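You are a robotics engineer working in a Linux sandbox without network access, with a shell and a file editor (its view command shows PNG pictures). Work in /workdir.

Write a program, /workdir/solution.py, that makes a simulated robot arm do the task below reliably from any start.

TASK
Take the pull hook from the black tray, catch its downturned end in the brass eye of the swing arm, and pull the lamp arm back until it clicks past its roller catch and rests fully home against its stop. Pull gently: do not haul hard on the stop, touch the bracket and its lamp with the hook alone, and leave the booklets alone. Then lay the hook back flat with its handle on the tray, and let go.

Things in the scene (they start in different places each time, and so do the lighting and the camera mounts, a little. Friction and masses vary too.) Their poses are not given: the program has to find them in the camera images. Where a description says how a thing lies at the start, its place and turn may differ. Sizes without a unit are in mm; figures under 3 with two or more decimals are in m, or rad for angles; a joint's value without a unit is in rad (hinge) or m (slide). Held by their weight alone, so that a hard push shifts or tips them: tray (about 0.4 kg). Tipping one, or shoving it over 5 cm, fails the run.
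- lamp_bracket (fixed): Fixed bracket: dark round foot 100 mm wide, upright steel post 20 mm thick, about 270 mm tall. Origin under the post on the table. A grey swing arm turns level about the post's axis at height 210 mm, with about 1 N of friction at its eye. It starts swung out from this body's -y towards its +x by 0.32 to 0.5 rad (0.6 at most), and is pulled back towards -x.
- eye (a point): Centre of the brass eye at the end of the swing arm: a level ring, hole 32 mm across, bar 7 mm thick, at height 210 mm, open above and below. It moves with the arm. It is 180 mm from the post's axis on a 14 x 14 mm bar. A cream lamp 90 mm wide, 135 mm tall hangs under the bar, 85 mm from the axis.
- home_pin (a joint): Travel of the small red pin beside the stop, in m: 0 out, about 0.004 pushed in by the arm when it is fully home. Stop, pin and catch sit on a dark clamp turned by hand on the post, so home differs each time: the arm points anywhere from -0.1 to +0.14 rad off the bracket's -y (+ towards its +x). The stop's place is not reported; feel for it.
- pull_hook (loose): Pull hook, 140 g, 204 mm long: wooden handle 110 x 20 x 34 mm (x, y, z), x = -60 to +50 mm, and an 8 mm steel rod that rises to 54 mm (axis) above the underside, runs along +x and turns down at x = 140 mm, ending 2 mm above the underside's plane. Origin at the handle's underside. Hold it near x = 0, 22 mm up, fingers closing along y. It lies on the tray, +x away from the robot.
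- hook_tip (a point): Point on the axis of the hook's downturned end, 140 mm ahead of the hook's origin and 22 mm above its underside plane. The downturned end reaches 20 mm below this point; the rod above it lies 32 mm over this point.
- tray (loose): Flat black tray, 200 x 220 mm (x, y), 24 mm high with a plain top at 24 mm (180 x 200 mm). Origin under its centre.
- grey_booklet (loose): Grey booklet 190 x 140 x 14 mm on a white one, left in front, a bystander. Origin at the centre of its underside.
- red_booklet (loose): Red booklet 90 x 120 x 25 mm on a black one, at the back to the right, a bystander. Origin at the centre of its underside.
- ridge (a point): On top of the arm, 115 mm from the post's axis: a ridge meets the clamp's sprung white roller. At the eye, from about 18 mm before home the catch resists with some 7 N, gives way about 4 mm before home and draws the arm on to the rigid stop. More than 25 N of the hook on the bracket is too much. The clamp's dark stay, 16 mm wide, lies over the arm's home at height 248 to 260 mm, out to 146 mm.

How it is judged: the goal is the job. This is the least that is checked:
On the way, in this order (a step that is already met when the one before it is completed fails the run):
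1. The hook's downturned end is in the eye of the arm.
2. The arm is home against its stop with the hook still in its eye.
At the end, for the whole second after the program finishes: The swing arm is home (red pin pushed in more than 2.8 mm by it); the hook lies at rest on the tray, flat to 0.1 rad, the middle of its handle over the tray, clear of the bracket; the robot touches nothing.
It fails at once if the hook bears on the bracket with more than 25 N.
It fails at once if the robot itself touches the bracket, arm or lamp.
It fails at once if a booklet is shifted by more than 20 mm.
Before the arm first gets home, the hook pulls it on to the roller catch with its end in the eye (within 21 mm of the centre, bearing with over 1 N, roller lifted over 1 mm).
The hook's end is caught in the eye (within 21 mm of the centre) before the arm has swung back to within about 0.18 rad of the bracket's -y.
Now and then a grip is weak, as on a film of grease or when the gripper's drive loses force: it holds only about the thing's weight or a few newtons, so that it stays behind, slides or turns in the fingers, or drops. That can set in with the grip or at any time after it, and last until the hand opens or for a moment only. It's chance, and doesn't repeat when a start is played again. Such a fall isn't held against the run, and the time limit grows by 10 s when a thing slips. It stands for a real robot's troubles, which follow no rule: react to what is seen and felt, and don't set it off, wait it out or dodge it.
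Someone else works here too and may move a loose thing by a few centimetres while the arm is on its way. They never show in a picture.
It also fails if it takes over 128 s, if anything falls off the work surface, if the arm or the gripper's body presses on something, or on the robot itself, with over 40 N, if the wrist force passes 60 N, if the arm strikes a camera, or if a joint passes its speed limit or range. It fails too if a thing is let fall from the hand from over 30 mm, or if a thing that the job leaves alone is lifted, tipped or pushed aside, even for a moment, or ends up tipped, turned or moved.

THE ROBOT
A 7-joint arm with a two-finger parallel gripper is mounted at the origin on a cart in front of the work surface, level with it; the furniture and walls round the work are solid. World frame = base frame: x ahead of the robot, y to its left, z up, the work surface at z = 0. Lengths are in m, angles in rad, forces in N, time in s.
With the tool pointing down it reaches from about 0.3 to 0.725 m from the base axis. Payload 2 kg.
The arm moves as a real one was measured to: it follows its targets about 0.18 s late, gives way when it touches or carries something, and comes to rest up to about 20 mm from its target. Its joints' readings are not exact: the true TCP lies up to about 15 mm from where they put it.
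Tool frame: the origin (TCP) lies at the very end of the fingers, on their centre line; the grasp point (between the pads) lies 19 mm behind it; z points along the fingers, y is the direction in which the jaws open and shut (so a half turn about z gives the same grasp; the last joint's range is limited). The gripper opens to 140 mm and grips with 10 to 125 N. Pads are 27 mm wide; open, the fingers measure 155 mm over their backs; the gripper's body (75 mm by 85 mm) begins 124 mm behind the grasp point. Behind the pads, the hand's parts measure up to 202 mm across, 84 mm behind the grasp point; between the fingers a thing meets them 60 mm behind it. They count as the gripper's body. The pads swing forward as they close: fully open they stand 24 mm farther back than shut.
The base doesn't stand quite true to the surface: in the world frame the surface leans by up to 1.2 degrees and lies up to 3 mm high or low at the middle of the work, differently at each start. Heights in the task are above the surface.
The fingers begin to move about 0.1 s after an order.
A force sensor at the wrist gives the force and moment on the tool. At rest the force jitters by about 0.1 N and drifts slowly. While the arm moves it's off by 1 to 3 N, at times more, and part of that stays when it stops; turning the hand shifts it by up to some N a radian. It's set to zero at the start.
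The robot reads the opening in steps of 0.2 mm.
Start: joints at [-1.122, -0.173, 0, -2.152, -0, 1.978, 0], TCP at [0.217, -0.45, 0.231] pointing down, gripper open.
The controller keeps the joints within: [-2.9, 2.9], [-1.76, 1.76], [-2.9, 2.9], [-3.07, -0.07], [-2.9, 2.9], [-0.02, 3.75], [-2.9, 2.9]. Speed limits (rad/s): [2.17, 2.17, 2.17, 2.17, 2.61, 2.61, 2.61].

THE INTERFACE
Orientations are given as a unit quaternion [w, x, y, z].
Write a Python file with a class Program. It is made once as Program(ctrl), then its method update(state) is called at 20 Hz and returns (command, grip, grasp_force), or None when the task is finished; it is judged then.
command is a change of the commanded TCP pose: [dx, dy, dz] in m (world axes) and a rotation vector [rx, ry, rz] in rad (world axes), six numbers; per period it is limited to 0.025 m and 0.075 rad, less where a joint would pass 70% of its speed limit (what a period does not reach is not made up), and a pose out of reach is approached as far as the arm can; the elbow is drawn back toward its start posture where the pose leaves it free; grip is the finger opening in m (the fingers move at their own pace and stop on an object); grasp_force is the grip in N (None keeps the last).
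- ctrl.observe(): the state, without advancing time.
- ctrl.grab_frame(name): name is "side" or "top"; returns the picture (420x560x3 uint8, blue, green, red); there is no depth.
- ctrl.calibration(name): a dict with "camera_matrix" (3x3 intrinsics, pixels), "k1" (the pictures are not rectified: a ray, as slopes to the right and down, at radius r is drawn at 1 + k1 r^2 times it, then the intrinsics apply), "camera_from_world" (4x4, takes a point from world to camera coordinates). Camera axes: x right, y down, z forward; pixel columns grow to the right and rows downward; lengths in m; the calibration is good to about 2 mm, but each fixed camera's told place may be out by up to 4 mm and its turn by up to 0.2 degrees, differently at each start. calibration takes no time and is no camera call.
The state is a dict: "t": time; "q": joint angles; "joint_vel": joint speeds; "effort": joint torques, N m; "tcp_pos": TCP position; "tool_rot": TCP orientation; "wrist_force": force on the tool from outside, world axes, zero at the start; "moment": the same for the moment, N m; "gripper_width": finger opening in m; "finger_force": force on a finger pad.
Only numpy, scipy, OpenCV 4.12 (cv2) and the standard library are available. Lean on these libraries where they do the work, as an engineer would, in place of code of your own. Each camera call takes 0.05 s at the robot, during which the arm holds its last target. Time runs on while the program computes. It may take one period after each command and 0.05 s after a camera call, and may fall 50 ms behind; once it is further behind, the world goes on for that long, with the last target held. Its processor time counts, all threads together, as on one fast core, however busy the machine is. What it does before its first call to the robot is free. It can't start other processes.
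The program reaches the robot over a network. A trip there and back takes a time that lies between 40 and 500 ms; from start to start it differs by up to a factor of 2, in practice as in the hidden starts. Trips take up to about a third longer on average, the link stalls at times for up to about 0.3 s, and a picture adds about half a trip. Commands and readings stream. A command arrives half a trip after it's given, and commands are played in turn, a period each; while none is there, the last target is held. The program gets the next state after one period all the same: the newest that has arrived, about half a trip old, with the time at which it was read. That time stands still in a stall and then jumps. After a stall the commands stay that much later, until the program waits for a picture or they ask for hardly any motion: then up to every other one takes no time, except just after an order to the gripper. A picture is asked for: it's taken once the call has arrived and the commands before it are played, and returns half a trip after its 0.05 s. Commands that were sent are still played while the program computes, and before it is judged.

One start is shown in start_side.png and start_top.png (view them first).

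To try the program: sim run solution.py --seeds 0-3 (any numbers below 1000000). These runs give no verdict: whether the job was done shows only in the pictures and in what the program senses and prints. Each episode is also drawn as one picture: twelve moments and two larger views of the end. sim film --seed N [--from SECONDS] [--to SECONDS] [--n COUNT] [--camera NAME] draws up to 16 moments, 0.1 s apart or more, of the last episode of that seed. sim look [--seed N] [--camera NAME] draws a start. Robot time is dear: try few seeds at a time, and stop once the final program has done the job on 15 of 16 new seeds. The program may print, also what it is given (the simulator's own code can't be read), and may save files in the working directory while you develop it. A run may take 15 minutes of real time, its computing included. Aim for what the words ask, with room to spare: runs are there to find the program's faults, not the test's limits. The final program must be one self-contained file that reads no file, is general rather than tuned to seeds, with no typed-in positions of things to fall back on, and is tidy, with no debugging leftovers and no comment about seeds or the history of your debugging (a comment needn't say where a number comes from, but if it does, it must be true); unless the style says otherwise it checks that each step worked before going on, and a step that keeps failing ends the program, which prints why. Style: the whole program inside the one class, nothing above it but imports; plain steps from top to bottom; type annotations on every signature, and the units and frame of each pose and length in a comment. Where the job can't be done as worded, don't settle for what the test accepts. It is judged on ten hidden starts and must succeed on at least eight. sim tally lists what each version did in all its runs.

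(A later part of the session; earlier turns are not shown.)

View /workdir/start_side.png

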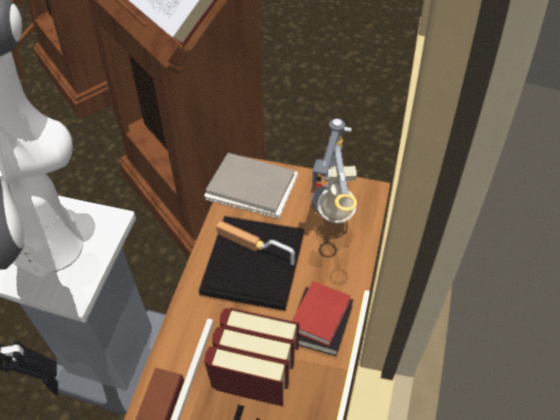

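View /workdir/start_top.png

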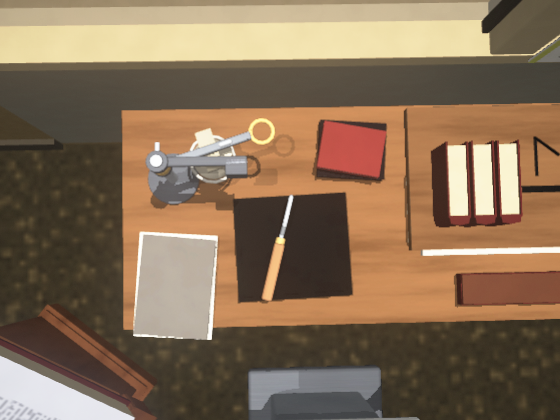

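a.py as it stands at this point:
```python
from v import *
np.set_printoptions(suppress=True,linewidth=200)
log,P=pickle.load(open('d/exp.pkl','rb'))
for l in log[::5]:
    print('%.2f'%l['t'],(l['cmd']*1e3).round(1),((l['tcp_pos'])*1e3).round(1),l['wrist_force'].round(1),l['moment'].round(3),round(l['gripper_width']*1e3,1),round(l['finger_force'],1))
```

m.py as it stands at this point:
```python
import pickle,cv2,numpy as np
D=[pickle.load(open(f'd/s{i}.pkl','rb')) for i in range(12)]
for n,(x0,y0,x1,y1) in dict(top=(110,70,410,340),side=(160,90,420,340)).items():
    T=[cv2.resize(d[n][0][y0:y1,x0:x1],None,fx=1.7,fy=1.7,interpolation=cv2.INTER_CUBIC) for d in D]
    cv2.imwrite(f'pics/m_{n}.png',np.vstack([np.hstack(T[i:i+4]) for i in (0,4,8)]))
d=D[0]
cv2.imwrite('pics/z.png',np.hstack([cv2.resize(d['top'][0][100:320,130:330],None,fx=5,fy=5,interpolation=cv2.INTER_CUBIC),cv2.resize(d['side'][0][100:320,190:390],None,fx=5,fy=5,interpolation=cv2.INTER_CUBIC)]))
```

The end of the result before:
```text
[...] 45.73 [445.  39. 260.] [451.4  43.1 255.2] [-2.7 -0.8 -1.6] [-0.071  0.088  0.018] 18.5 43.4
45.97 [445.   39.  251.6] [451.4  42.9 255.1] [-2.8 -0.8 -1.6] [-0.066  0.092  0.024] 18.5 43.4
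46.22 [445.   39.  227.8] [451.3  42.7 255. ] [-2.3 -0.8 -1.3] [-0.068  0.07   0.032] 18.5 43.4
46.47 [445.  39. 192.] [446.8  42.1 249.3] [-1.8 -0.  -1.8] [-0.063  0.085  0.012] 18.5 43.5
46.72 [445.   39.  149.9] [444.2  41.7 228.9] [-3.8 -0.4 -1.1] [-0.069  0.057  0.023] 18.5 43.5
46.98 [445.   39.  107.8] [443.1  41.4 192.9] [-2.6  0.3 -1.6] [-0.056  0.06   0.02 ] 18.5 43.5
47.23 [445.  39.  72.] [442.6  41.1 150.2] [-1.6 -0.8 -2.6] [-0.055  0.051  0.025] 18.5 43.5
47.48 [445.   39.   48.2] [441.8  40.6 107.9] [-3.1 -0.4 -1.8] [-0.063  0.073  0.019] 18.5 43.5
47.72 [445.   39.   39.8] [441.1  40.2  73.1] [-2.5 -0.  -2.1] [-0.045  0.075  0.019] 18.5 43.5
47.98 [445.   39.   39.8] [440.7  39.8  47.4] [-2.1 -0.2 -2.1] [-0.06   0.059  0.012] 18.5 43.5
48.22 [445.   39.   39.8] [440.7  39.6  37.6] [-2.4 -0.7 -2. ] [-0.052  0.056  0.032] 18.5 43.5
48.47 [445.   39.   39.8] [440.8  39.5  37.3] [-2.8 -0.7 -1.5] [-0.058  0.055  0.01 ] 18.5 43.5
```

```bash
cd /workdir; python3 -c "import scipy,numpy;print(scipy.__version__,numpy.__version__)"
cat > solution.py <<'E'
from collections.abc import Callable, Generator

import cv2
import numpy as np
from scipy import ndimage, optimize
from scipy.spatial.transform import Rotation


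class Program:
    """Takes the pull hook, pulls the lamp arm home with it and lays it back on the tray.

    Lengths are in m, angles in rad, forces in N and times in s. A pose is a 4x4 matrix.
    Poses and points are in the world frame unless a comment names another frame.
    """

    class Setback(Exception):
        """A step did not work: the hook is put down and the job taken up again."""

    Steps = Generator[np.ndarray, None, None]  # yields one command per period

    PERIOD = 0.05  # s
    ATTEMPTS = 4
    GRIP_FORCE = 60.0  # N
    OPENING = 0.07  # m between the pads on the way to the handle

    TRAY_TOP = 0.024  # m above the surface
    TRAY_SIZE = (0.200, 0.220)  # m, tray frame x and y
    EYE_HEIGHT = 0.210  # m above the surface
    STAY_HEIGHT = 0.260  # m above the surface
    POST_HEIGHT = 0.270  # m above the surface
    ARM_LENGTH = 0.180  # m from the post's axis to the eye's centre
    PLAY = 0.012  # m that the hook's end can move from the eye's centre

    # Points of the hook: m, hook frame.
    TIP = np.array([0.140, 0.0, 0.022])
    HOLD = np.array([0.0, 0.0, 0.022])
    FERRULE = np.array([0.056, 0.0, 0.021])  # the brass collar between handle and rod
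    ROD = np.array([[0.066, 0, 0.021], [0.086, 0, 0.054], [0.140, 0, 0.054], [0.140, 0, 0.003]])

    # Plan views span what the arm can reach with the hook: rows along x, columns along y.
    PLAN_CORNER = np.array([0.25, -0.35])  # m, world x and y
    PLAN_SHAPE = (620, 900)  # cells
    CELL = 0.001  # m

    def __init__(self, ctrl: object) -> None:
        self.ctrl = ctrl
        self.cameras = {name: dict(ctrl.calibration(name)) for name in ("top", "side")}
        self.pictures = {}
        self.state = ctrl.observe()
        self.target = self.tcp()  # commanded TCP pose
        self.grip = self.OPENING  # m
        self.grip_force = self.GRIP_FORCE  # N
        self.held = None  # pose of the hook in the tool frame while it is held
        self.is_home = False
        self.steps = self.job()

    def update(self, state: dict) -> tuple[np.ndarray, float, float] | None:
        self.state = state
        command = next(self.steps, None)
        return None if command is None else (command, self.grip, self.grip_force)

    #JOB

    # ------------------------------------------------------------------ seeing

    def look(self) -> None:
        """Takes a picture with each camera."""
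        for name in self.cameras:
            self.pictures[name] = self.ctrl.grab_frame(name).astype(np.float32)
        self.state = self.ctrl.observe()

    def find_bracket(self) -> None:
        """Finds the eye, the post and the arm's home, and makes both cameras agree on the eye."""
        radius = self.template_radii(0.030)
        ring = np.exp(-((radius - 0.0195) / 0.004) ** 2)
        cells = self.plan_points(self.EYE_HEIGHT)
        brass = {name: self.brass(self.sample(name, self.pictures[name], cells)) for name in self.cameras}
        self.eye = self.best_match(brass["top"], ring, cells, True, "eye")
        near = np.linalg.norm(cells - self.eye, axis=-1) < 0.035
        eye_from_side = self.best_match(brass["side"], ring, cells, near, "eye")
        side = self.cameras["side"]
        side["camera_from_world"] = side["camera_from_world"] @ self.pose(eye_from_side - self.eye)

        # The post's bright end shows inside the clamp's dark collar, an arm's length from the eye.
        cap = np.clip((0.011 - self.template_radii(0.013)) / 0.002, 0, 1)
        bright = self.sample("top", self.pictures["top"], self.plan_points(self.POST_HEIGHT)).min(axis=-1)
        reach = np.abs(np.linalg.norm(cells - self.eye, axis=-1) - self.ARM_LENGTH) < 0.008
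        self.post = self.best_match(bright, cap, cells, reach, "post")  # on its axis, at the eye's height

        # The stay lies over home: a dark grey strip whose edge on the arm's side is in plain view.
        swings = self.swing_of(self.eye) - np.arange(0.10, 0.80, 0.002)
        along = np.stack([np.sin(swings), -np.cos(swings), 0 * swings], axis=-1)[:, None]
        across = np.cross([0, 0, 1], along)
        axis = [*self.post[:2], self.STAY_HEIGHT] + along * np.linspace(0.05, 0.14, 46)[:, None]
        middle, inside, outside = (self.sample("top", self.pictures["top"], axis + offset * across)
                                   for offset in (-0.003, 0.0065, 0.0095))
        grey = (middle[..., 0] > middle[..., 2] - 4) & (middle[..., 0] < 205)
        edge = np.tanh((outside - inside)[..., 2] / 80)
        self.home = swings[np.argmax(grey.mean(axis=1) * edge.mean(axis=1))]  # rad, as in swing_of

    def find_eye(self) -> None:
        """Finds the eye again along its arc; the hook may cover a part of it."""
        centres = self.arc(self.home + np.arange(-0.10, 0.90, 0.002))
        turn = np.linspace(0, 2 * np.pi, 36, endpoint=False)
        circle = np.stack([np.cos(turn), np.sin(turn), 0 * turn], axis=-1)
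        score = np.zeros(len(centres))
        for name, picture in self.pictures.items():
            inner, bar, outer = (self.sample(name, self.brass(picture), centres[:, None] + radius * circle)
                                 for radius in (0.013, 0.0195, 0.026))
            score += np.tanh((bar - np.maximum(inner, outer)) / 60).mean(axis=1)
        if score.max() < 0.3:
            raise self.Setback("the eye is not to be seen")
        self.eye = centres[score.argmax()]

    def find_tray(self) -> None:
        """Finds the tray's top as a black rectangle amid wood; what is neither counts as hidden."""
        evidence = 0
        for name, picture in self.pictures.items():
            blue, red = picture[..., 0], picture[..., 2]
            wood = (red > 70) & (blue < 0.55 * red)
            black = (red < 75) & (blue > 0.65 * red)
            vote = black.astype(np.float32) - wood
            evidence += np.minimum(*(self.sample(name, vote, self.plan_points(height)[::3, ::3])
                                     for height in (0.0, self.TRAY_TOP)))
        cells = self.plan_points(self.TRAY_TOP)[::3, ::3]
        x, y = np.mgrid[-56:57, -56:57] * 3 * self.CELL
        best = 0.0
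        for yaw in np.arange(-0.6, 0.61, 0.04):
            outside = np.maximum(np.abs(x * np.cos(yaw) + y * np.sin(yaw)) - self.TRAY_SIZE[0] / 2,
                                 np.abs(y * np.cos(yaw) - x * np.sin(yaw)) - self.TRAY_SIZE[1] / 2)
            template = np.select([outside < -0.015, outside < 0, outside < 0.015], [0.3, 1.0, -1.0])
            score = cv2.filter2D(evidence, -1, template / np.abs(template).sum(), borderType=cv2.BORDER_CONSTANT)
            if score.max() > best:
                best, tray = score.max(), self.pose(cells.reshape(-1, 3)[score.argmax()], yaw)
        if best < 0.35:
            raise self.Setback("the tray is not to be seen")
        self.tray = tray

    def find_lying_hook(self) -> np.ndarray:
        """Pose of the hook where it lies, upright or on its side."""
        ferrules = self.ferrule_candidates(lambda points: np.abs(points[:, 2] - 0.035) < 0.03)
        turns = [(roll, yaw) for roll in (0, np.pi / 2, -np.pi / 2) for yaw in np.arange(-np.pi, np.pi, 0.06)]
        return self.fit_hook(ferrules, Rotation.from_euler("xz", turns).as_matrix())

    def find_held_hook(self) -> np.ndarray:
        """Pose of the hook in the fingers, where it can slide and turn only along the pads."""
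        expected = self.tcp() @ self.held

        def between_pads(points: np.ndarray) -> np.ndarray:
            local = self.apply(np.linalg.inv(expected), points) - self.HOLD  # m, hook frame
            return (np.abs(local[:, 1]) < 0.025) & (np.linalg.norm(local, axis=1) < 0.13)

        pitches = Rotation.from_rotvec(np.outer(np.arange(-1.2, 1.8, 0.05), [0, 1, 0])).as_matrix()
        return self.fit_hook(self.ferrule_candidates(between_pads), expected[:3, :3] @ pitches)

    def ferrule_candidates(self, allowed: Callable[[np.ndarray], np.ndarray]) -> np.ndarray:
        """Allowed points on the lines of sight to the most distinct small brass spots."""
        found = [np.empty((0, 3))]
        for name, camera in self.cameras.items():
            spots = -ndimage.gaussian_laplace(self.brass(self.pictures[name]), 2.2)
            rows, columns = np.nonzero((spots == ndimage.maximum_filter(spots, 7)) & (spots > 2.5))
            pixels = np.stack([columns, rows], axis=-1)[np.argsort(-spots[rows, columns])]
            world_from_camera = np.linalg.inv(camera["camera_from_world"])
            lines = []
            for pixel in pixels[:150].astype(float):
                slope = cv2.undistortPoints(pixel, camera["camera_matrix"], np.array([camera["k1"], 0, 0, 0]))
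                line = self.apply(world_from_camera, np.outer(np.arange(0.9, 1.8, 0.005), np.append(slope, 1)))
                lines.append(line[allowed(line)])
            found += [line for line in lines if len(line)][:12]
        return np.vstack(found)

    def fit_hook(self, ferrules: np.ndarray, rotations: np.ndarray) -> np.ndarray:
        """Tries each rotation at the likeliest places of the ferrule, and refines the best pose."""
        if not len(ferrules):
            raise self.Setback("the hook's ferrule is not to be seen")
        maps = {name: (cv2.GaussianBlur(picture[..., 0] - 0.4 * picture[..., 2], (0, 0), 0.8),
                       cv2.GaussianBlur(self.brass(picture), (0, 0), 1.8))
                for name, picture in self.pictures.items()}
        brassy = sum(np.tanh(self.sample(name, maps[name][1], ferrules[None])[0] / 40) for name in maps)
        ferrules = ferrules[np.argsort(-brassy)[:40]]
        scores = np.array([self.hook_score(maps, ferrule[None], rotations) for ferrule in ferrules])
        place, turn = np.unravel_index(scores.argmax(), scores.shape)
        span = np.array([0.006, 0.006, 0.010, 0.05, 0.20, 0.08])  # m (world axes), then rad (hook axes)

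        def varied(shares: np.ndarray) -> tuple[np.ndarray, np.ndarray]:
            change = shares.T.reshape(-1, 6) * span
            return ferrules[place] + change[:, :3], rotations[turn] @ Rotation.from_rotvec(change[:, 3:]).as_matrix()

        fit = optimize.differential_evolution(
            lambda shares: -self.hook_score(maps, *varied(shares)), [(-1, 1)] * 6, x0=np.zeros(6), popsize=10,
            maxiter=50, tol=0.001, polish=False, vectorized=True, updating="deferred", rng=0)
        self.dbg = -fit.fun
        if -fit.fun < 0.3:
            raise self.Setback("the hook is not to be seen")
        (ferrule,), (rotation,) = varied(fit.x)
        hook = self.pose(ferrule - rotation @ self.FERRULE)
        hook[:3, :3] = rotation
        return hook

    def hook_score(self, maps: dict, ferrules: np.ndarray, rotations: np.ndarray) -> np.ndarray:
        """For each pose, how well (up to 1) the pictures show a thin steel rod on a brass ferrule."""
        shares = np.linspace(0.06, 0.94, 7)[:, None]
        corners = ferrules[:, None] + (self.ROD - self.FERRULE) @ rotations.transpose(0, 2, 1)
        score = 0
        for name, (steel, brass) in maps.items():
            pixels = self.project(name, corners)
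            runs = np.diff(pixels, axis=1)[:, :, None]
            lengths = np.linalg.norm(runs, axis=-1, keepdims=True) + 1e-6
            axis = pixels[:, :-1, None] + shares * runs
            aside = 4.5 * runs[..., ::-1] * [1, -1] / lengths  # pixels: just clear of the rod
            left, rod, right = (self.read(steel, (axis + side * aside).reshape(len(axis), -1, 2))
                                for side in (-1, 0, 1))
            ridge = np.tanh((rod - 0.75 * np.maximum(left, right) - 0.25 * np.minimum(left, right)) / 60)
            # From above, the downturned end hides under the rod.
            weights = [0.3, 0.7, 0.0] if name == "top" else [0.25, 0.4, 0.35]
            score += 0.375 * ridge.reshape(len(axis), 3, -1).mean(axis=2) @ weights
            score += 0.125 * np.tanh(self.sample(name, brass, ferrules[None])[0] / 60)
        return score

    def best_match(self, view: np.ndarray, template: np.ndarray, cells: np.ndarray,
                   allowed: np.ndarray | bool, what: str) -> np.ndarray:
        """The allowed cell (m, world) at which a plan view is most like the template."""
        score = cv2.matchTemplate(view, template.astype(np.float32), cv2.TM_CCOEFF_NORMED)
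        score = np.pad(score, len(template) // 2) * allowed
        self.dbg = getattr(self,'dbg',[]) + [round(float(score.max()),2)]
        if score.max() < 0.45:
            raise self.Setback(f"the {what} is not to be seen")
        return cells.reshape(-1, 3)[score.argmax()]

    def template_radii(self, half_width: float) -> np.ndarray:
        """Distance (m) of each cell of a square template from its centre; half_width in m."""
        count = round(half_width / self.CELL)
        return np.hypot(*np.mgrid[-count:count + 1, -count:count + 1]) * self.CELL

    def plan_points(self, height: float) -> np.ndarray:
        """The cells (m, world) of a plan view at a height (m)."""
        level = np.moveaxis(np.indices(self.PLAN_SHAPE), 0, -1) * self.CELL + self.PLAN_CORNER
        return np.dstack([level, np.full(self.PLAN_SHAPE, height)])

    def sample(self, name: str, image: np.ndarray, points: np.ndarray) -> np.ndarray:
        """Values of a camera's image at a grid of points (m, world)."""
        return self.read(image, self.project(name, points))

    def project(self, name: str, points: np.ndarray) -> np.ndarray:
        """Pixels (column, row) at which a camera draws points (m, world)."""
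        camera = self.cameras[name]
        local = self.apply(camera["camera_from_world"], points)  # m, camera frame
        slopes = local[..., :2] / local[..., 2:]
        slopes *= 1 + camera["k1"] * (slopes ** 2).sum(axis=-1, keepdims=True)
        return slopes * np.diag(camera["camera_matrix"])[:2] + camera["camera_matrix"][:2, 2]

    @staticmethod
    def read(image: np.ndarray, pixels: np.ndarray) -> np.ndarray:
        """Values of an image at a grid of pixels (column, row)."""
        return cv2.remap(image, pixels.astype(np.float32), None, cv2.INTER_LINEAR)

    @staticmethod
    def brass(picture: np.ndarray) -> np.ndarray:
        """How yellow each pixel is: near 0 for wood, red and grey, near 80 for brass."""
        return np.maximum(2 * picture[..., 1] - picture[..., 0] - picture[..., 2], -5)

    # ------------------------------------------------------------------ geometry

    def tcp(self) -> np.ndarray:
        """Pose of the TCP as the joints report it."""
        tcp = self.pose(self.state["tcp_pos"])
        tcp[:3, :3] = Rotation.from_quat(self.state["tool_rot"], scalar_first=True).as_matrix()
        return tcp

    def swing_of(self, point: np.ndarray) -> float:
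        """Angle (rad) of a point (m, world) about the post, from the world's -y towards its +x."""
        return float(np.arctan2(point[0] - self.post[0], self.post[1] - point[1]))

    def arc(self, swing: np.ndarray | float) -> np.ndarray:
        """Centre of the eye (m, world) at each swing (rad)."""
        return self.post + self.ARM_LENGTH * np.stack([np.sin(swing), -np.cos(swing), 0 * swing], axis=-1)

    @staticmethod
    def pose(position: np.ndarray | list, yaw: float = 0.0, pitch: float = 0.0, roll: float = 0.0) -> np.ndarray:
        """Pose at a position (m), turned (rad) about z, then its own y, then its own x."""
        pose = np.eye(4)
        pose[:3, :3] = Rotation.from_euler("ZYX", [yaw, pitch, roll]).as_matrix()
        pose[:3, 3] = position
        return pose

    @staticmethod
    def angles(pose: np.ndarray) -> np.ndarray:
        """Yaw, pitch and roll (rad) of a pose."""
        return Rotation.from_matrix(pose[:3, :3]).as_euler("ZYX")

    @staticmethod
    def apply(pose: np.ndarray, points: np.ndarray | list) -> np.ndarray:
        """Takes points (m) from a pose's own frame to the frame the pose is given in."""
        return points @ pose[:3, :3].T + pose[:3, 3]
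E
cat > off.py <<'E'
import pickle,cv2,numpy as np,time
from solution import Program
np.set_printoptions(suppress=True,linewidth=200,precision=4)
class C:
    def __init__(s,d): s.d=d
    def calibration(s,n): return s.d[n][1]
    def grab_frame(s,n): return s.d[n][0]
    def observe(s): return s.d['st']
if not hasattr(Program,'job'): Program.job=lambda s:None
def draw(p,h,f=1.8):
    out=[]
    for n,(x0,y0) in dict(top=(120,70),side=(150,80)).items():
        im=cv2.resize(p.pictures[n][y0:y0+260,x0:x0+270].astype(np.uint8),None,fx=f,fy=f,interpolation=2)
        def L(P,c): cv2.polylines(im,[(((p.project(n,np.array(P))-[x0,y0]+.5)*f-.5)*16).astype(np.int32)],False,c,1,cv2.LINE_AA,4)
        if h is not None: L(p.apply(h,np.vstack([[-.06,0,.021],p.ROD])),(0,0,255))
        t=np.linspace(0,6.3,30);L(p.eye+.0195*np.c_[np.cos(t),np.sin(t),0*t],(255,0,0))
        L([p.post+[0,0,.06],p.post+[0,0,.05],p.arc(p.home)+[0,0,.05]],(0,255,0))
        L(p.apply(p.tray,np.array([[1,1,0],[1,-1,0],[-1,-1,0],[-1,1,0],[1,1,0]])*[.1,.11,0]),(255,255,0))
        out.append(im)
    return np.hstack(out)
def sheet(T,n,path='pics/z.png'):
    T=T+[T[0]*0]*(-len(T)%n);cv2.imwrite(path,np.vstack([np.hstack(T[i:i+n]) for i in range(0,len(T),n)]))
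if __name__=='__main__':
    T=[]
    for i in range(12):
        p=Program(C(pickle.load(open(f'd/s{i}.pkl','rb'))));p.look();t=time.process_time();p.find_bracket();s=p.dbg;t1=time.process_time();p.find_tray();t2=time.process_time();h=p.find_lying_hook()
        print(i,s,p.eye[:2],p.post[:2],'%.4f %.3f %.3f'%(np.linalg.norm(p.eye-p.post),p.swing_of(p.eye),p.home),p.tray[:2,3],h[:3,3],p.angles(h),round(p.dbg,2),np.diff([t,t1,t2,time.process_time()]).round(2));T.append(draw(p,h,1.25))
    sheet(T,3)
    log,P=pickle.load(open('d/exp.pkl','rb'));p=Program(C(P[0]));p.look();p.find_bracket();p.find_tray();T=[]
    for i,d in enumerate(P):
        p.ctrl.d=d;p.look();p.find_eye()
        try:p.find_tray()
        except Exception as e: print(e)
        h=p.find_lying_hook() if i<6 else p.find_held_hook();p.held=np.linalg.inv(p.tcp())@h
        print(i,p.eye,p.tray[:2,3],h[:3,3],p.angles(h),p.held[:3,3],p.angles(p.held),round(p.dbg,2));T.append(draw(p,h))
    sheet(T[3:],2,'pics/z2.png')
E
python3 off.py
```

View /workdir/pics/z.png

View /workdir/pics/z2.png

```text
1.16.1 2.3.5
0 [0.96, 0.95, 0.96] [0.688 0.137] [0.615 0.302] 0.1804 0.417 0.069 [0.469 0.064] [0.4452 0.0348 0.0222] [-0.188   0.0111  0.0358] 0.86 [0.44 0.32 0.16]
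1 [0.93, 0.88, 0.97] [0.674 0.162] [0.602 0.326] 0.1791 0.414 0.042 [0.493 0.028] [0.4681 0.0444 0.025 ] [ 0.0758 -0.001   0.0219] 0.81 [0.42 0.31 0.16]
2 [0.94, 0.95, 0.94] [0.699 0.166] [0.631 0.332] 0.1794 0.389 0.033 [0.475 0.094] [0.4427 0.0791 0.0182] [ 0.1255 -0.0101  0.0362] 0.83 [0.38 0.33 0.18]
3 [0.94, 0.94, 0.97] [0.641 0.12 ] [0.579 0.29 ] 0.1810 0.350 0.018 [0.457 0.031] [0.4202 0.0455 0.0192] [-0.0158 -0.0234  0.0405] 0.84 [0.39 0.26 0.12]
4 [0.93, 0.95, 0.96] [0.694 0.169] [0.628 0.336] 0.1796 0.376 -0.060 [0.487 0.052] [0.464  0.0642 0.019 ] [ 0.1647 -0.0575  0.0473] 0.82 [0.37 0.29 0.16]
5 [0.93, 0.96, 0.97] [0.708 0.059] [0.654 0.229] 0.1784 0.308 -0.038 [0.478 0.004] [ 0.4482 -0.0082  0.0167] [ 0.3699 -0.0408  0.0409] 0.84 [0.34 0.24 0.14]
6 [0.94, 0.96, 0.96] [0.714 0.061] [0.631 0.22 ] 0.1794 0.481 0.035 [0.478 0.025] [0.4376 0.0667 0.0227] [ 0.2051 -0.0317  0.0261] 0.83 [0.35 0.34 0.17]
7 [0.94, 0.96, 0.96] [0.697 0.057] [0.635 0.226] 0.1800 0.352 0.068 [0.493 0.049] [0.455  0.0429 0.0182] [-0.0334 -0.0248  0.0439] 0.85 [0.39 0.3  0.17]
8 [0.94, 0.95, 0.98] [0.692 0.113] [0.605 0.271] 0.1804 0.503 0.019 [0.466 0.07 ] [0.4257 0.0612 0.0257] [-0.1657  0.0256  0.0332] 0.87 [0.41 0.33 0.18]
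9 [0.93, 0.94, 0.97] [0.714 0.14 ] [0.633 0.3  ] 0.1793 0.469 0.139 [0.49  0.037] [0.4552 0.0141 0.0248] [ 0.1771 -0.0133  0.0263] 0.83 [0.43 0.28 0.15]
10 [0.93, 0.95, 0.96] [0.709 0.051] [0.644 0.218] 0.1792 0.371 -0.107 [0.472 0.064] [0.4483 0.0576 0.0241] [ 0.2364 -0.0153  0.0315] 0.85 [0.35 0.31 0.18]
11 [0.92, 0.87, 0.97] [0.691 0.066] [0.637 0.238] 0.1803 0.304 0.066 [0.451 0.103] [0.4123 0.1138 0.0193] [-0.0887 -0.0032  0.0469] 0.78 [0.33 0.24 0.11]
0 [0.6875 0.1372 0.21  ] [0.469 0.064] [0.4453 0.0352 0.0224] [-0.1873  0.0143  0.0458] [ 0.0466 -0.1993  0.2591] [ 0.0031 -0.0296 -3.1   ] 0.86
1 [0.6875 0.1372 0.21  ] [0.469 0.064] [0.4451 0.0347 0.0228] [-0.184   0.0133  0.0443] [0.0079 0.0031 0.0866] [ 0.0173 -0.0056 -3.103 ] 0.83
2 [0.6875 0.1372 0.21  ] [0.469 0.064] [0.4454 0.0347 0.0217] [-0.1844  0.0045  0.0482] [0.0039 0.0041 0.0338] [ 0.0172  0.0087 -3.0997] 0.83
3 [0.6875 0.1372 0.21  ] [0.469 0.064] [0.4454 0.0351 0.0214] [-0.1819  0.0047  0.0492] [0.0025 0.0034 0.0052] [ 0.0145  0.0053 -3.0984] 0.83
4 [0.6875 0.1372 0.21  ] [0.469 0.064] [0.4452 0.0343 0.0219] [-0.1764  0.0067  0.0485] [0.0023 0.0043 0.0048] [ 0.0096  0.0027 -3.0991] 0.83
5 [0.6875 0.1372 0.21  ] [0.469 0.058] [0.4523 0.0451 0.0243] [-0.2051  0.0218  0.0447] [ 0.004  -0.0053  0.0071] [ 0.0373 -0.0226 -3.105 ] 0.83
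6 [0.6875 0.1372 0.21  ] [0.469 0.058] [0.4521 0.0442 0.0645] [-0.1899  0.0205  0.0762] [ 0.0035 -0.0056  0.0076] [ 0.0205 -0.0295 -3.075 ] 0.84
7 [0.6875 0.1372 0.21  ] [0.469 0.058] [0.4564 0.0486 0.2449] [-0.045   0.0273  0.0407] [ 0.0065 -0.0079  0.0061] [ 0.0282 -0.0361 -3.1066] 0.78
8 [0.6875 0.1372 0.21  ] [0.469 0.055] [0.6339 0.131  0.2639] [ 0.0034  1.2988 -0.1115] [ 0.0876 -0.0071 -0.0094] [ 0.2119 -1.3134  2.9976] 0.44
9 [0.6878 0.1374 0.21  ] [0.469 0.058] [0.6961 0.1392 0.262 ] [-2.9003  0.735  -3.0834] [ 0.1934 -0.0028 -0.0082] [ 3.0892 -0.7371  0.0647] 0.49
10 [0.6875 0.1372 0.21  ] [0.469 0.058] [ 0.658  -0.0095 -0.0695] [ 3.0252  0.3301 -3.0894] [0.224  0.0121 0.1031] [ 3.0909 -0.3467  0.0523] 0.44
```

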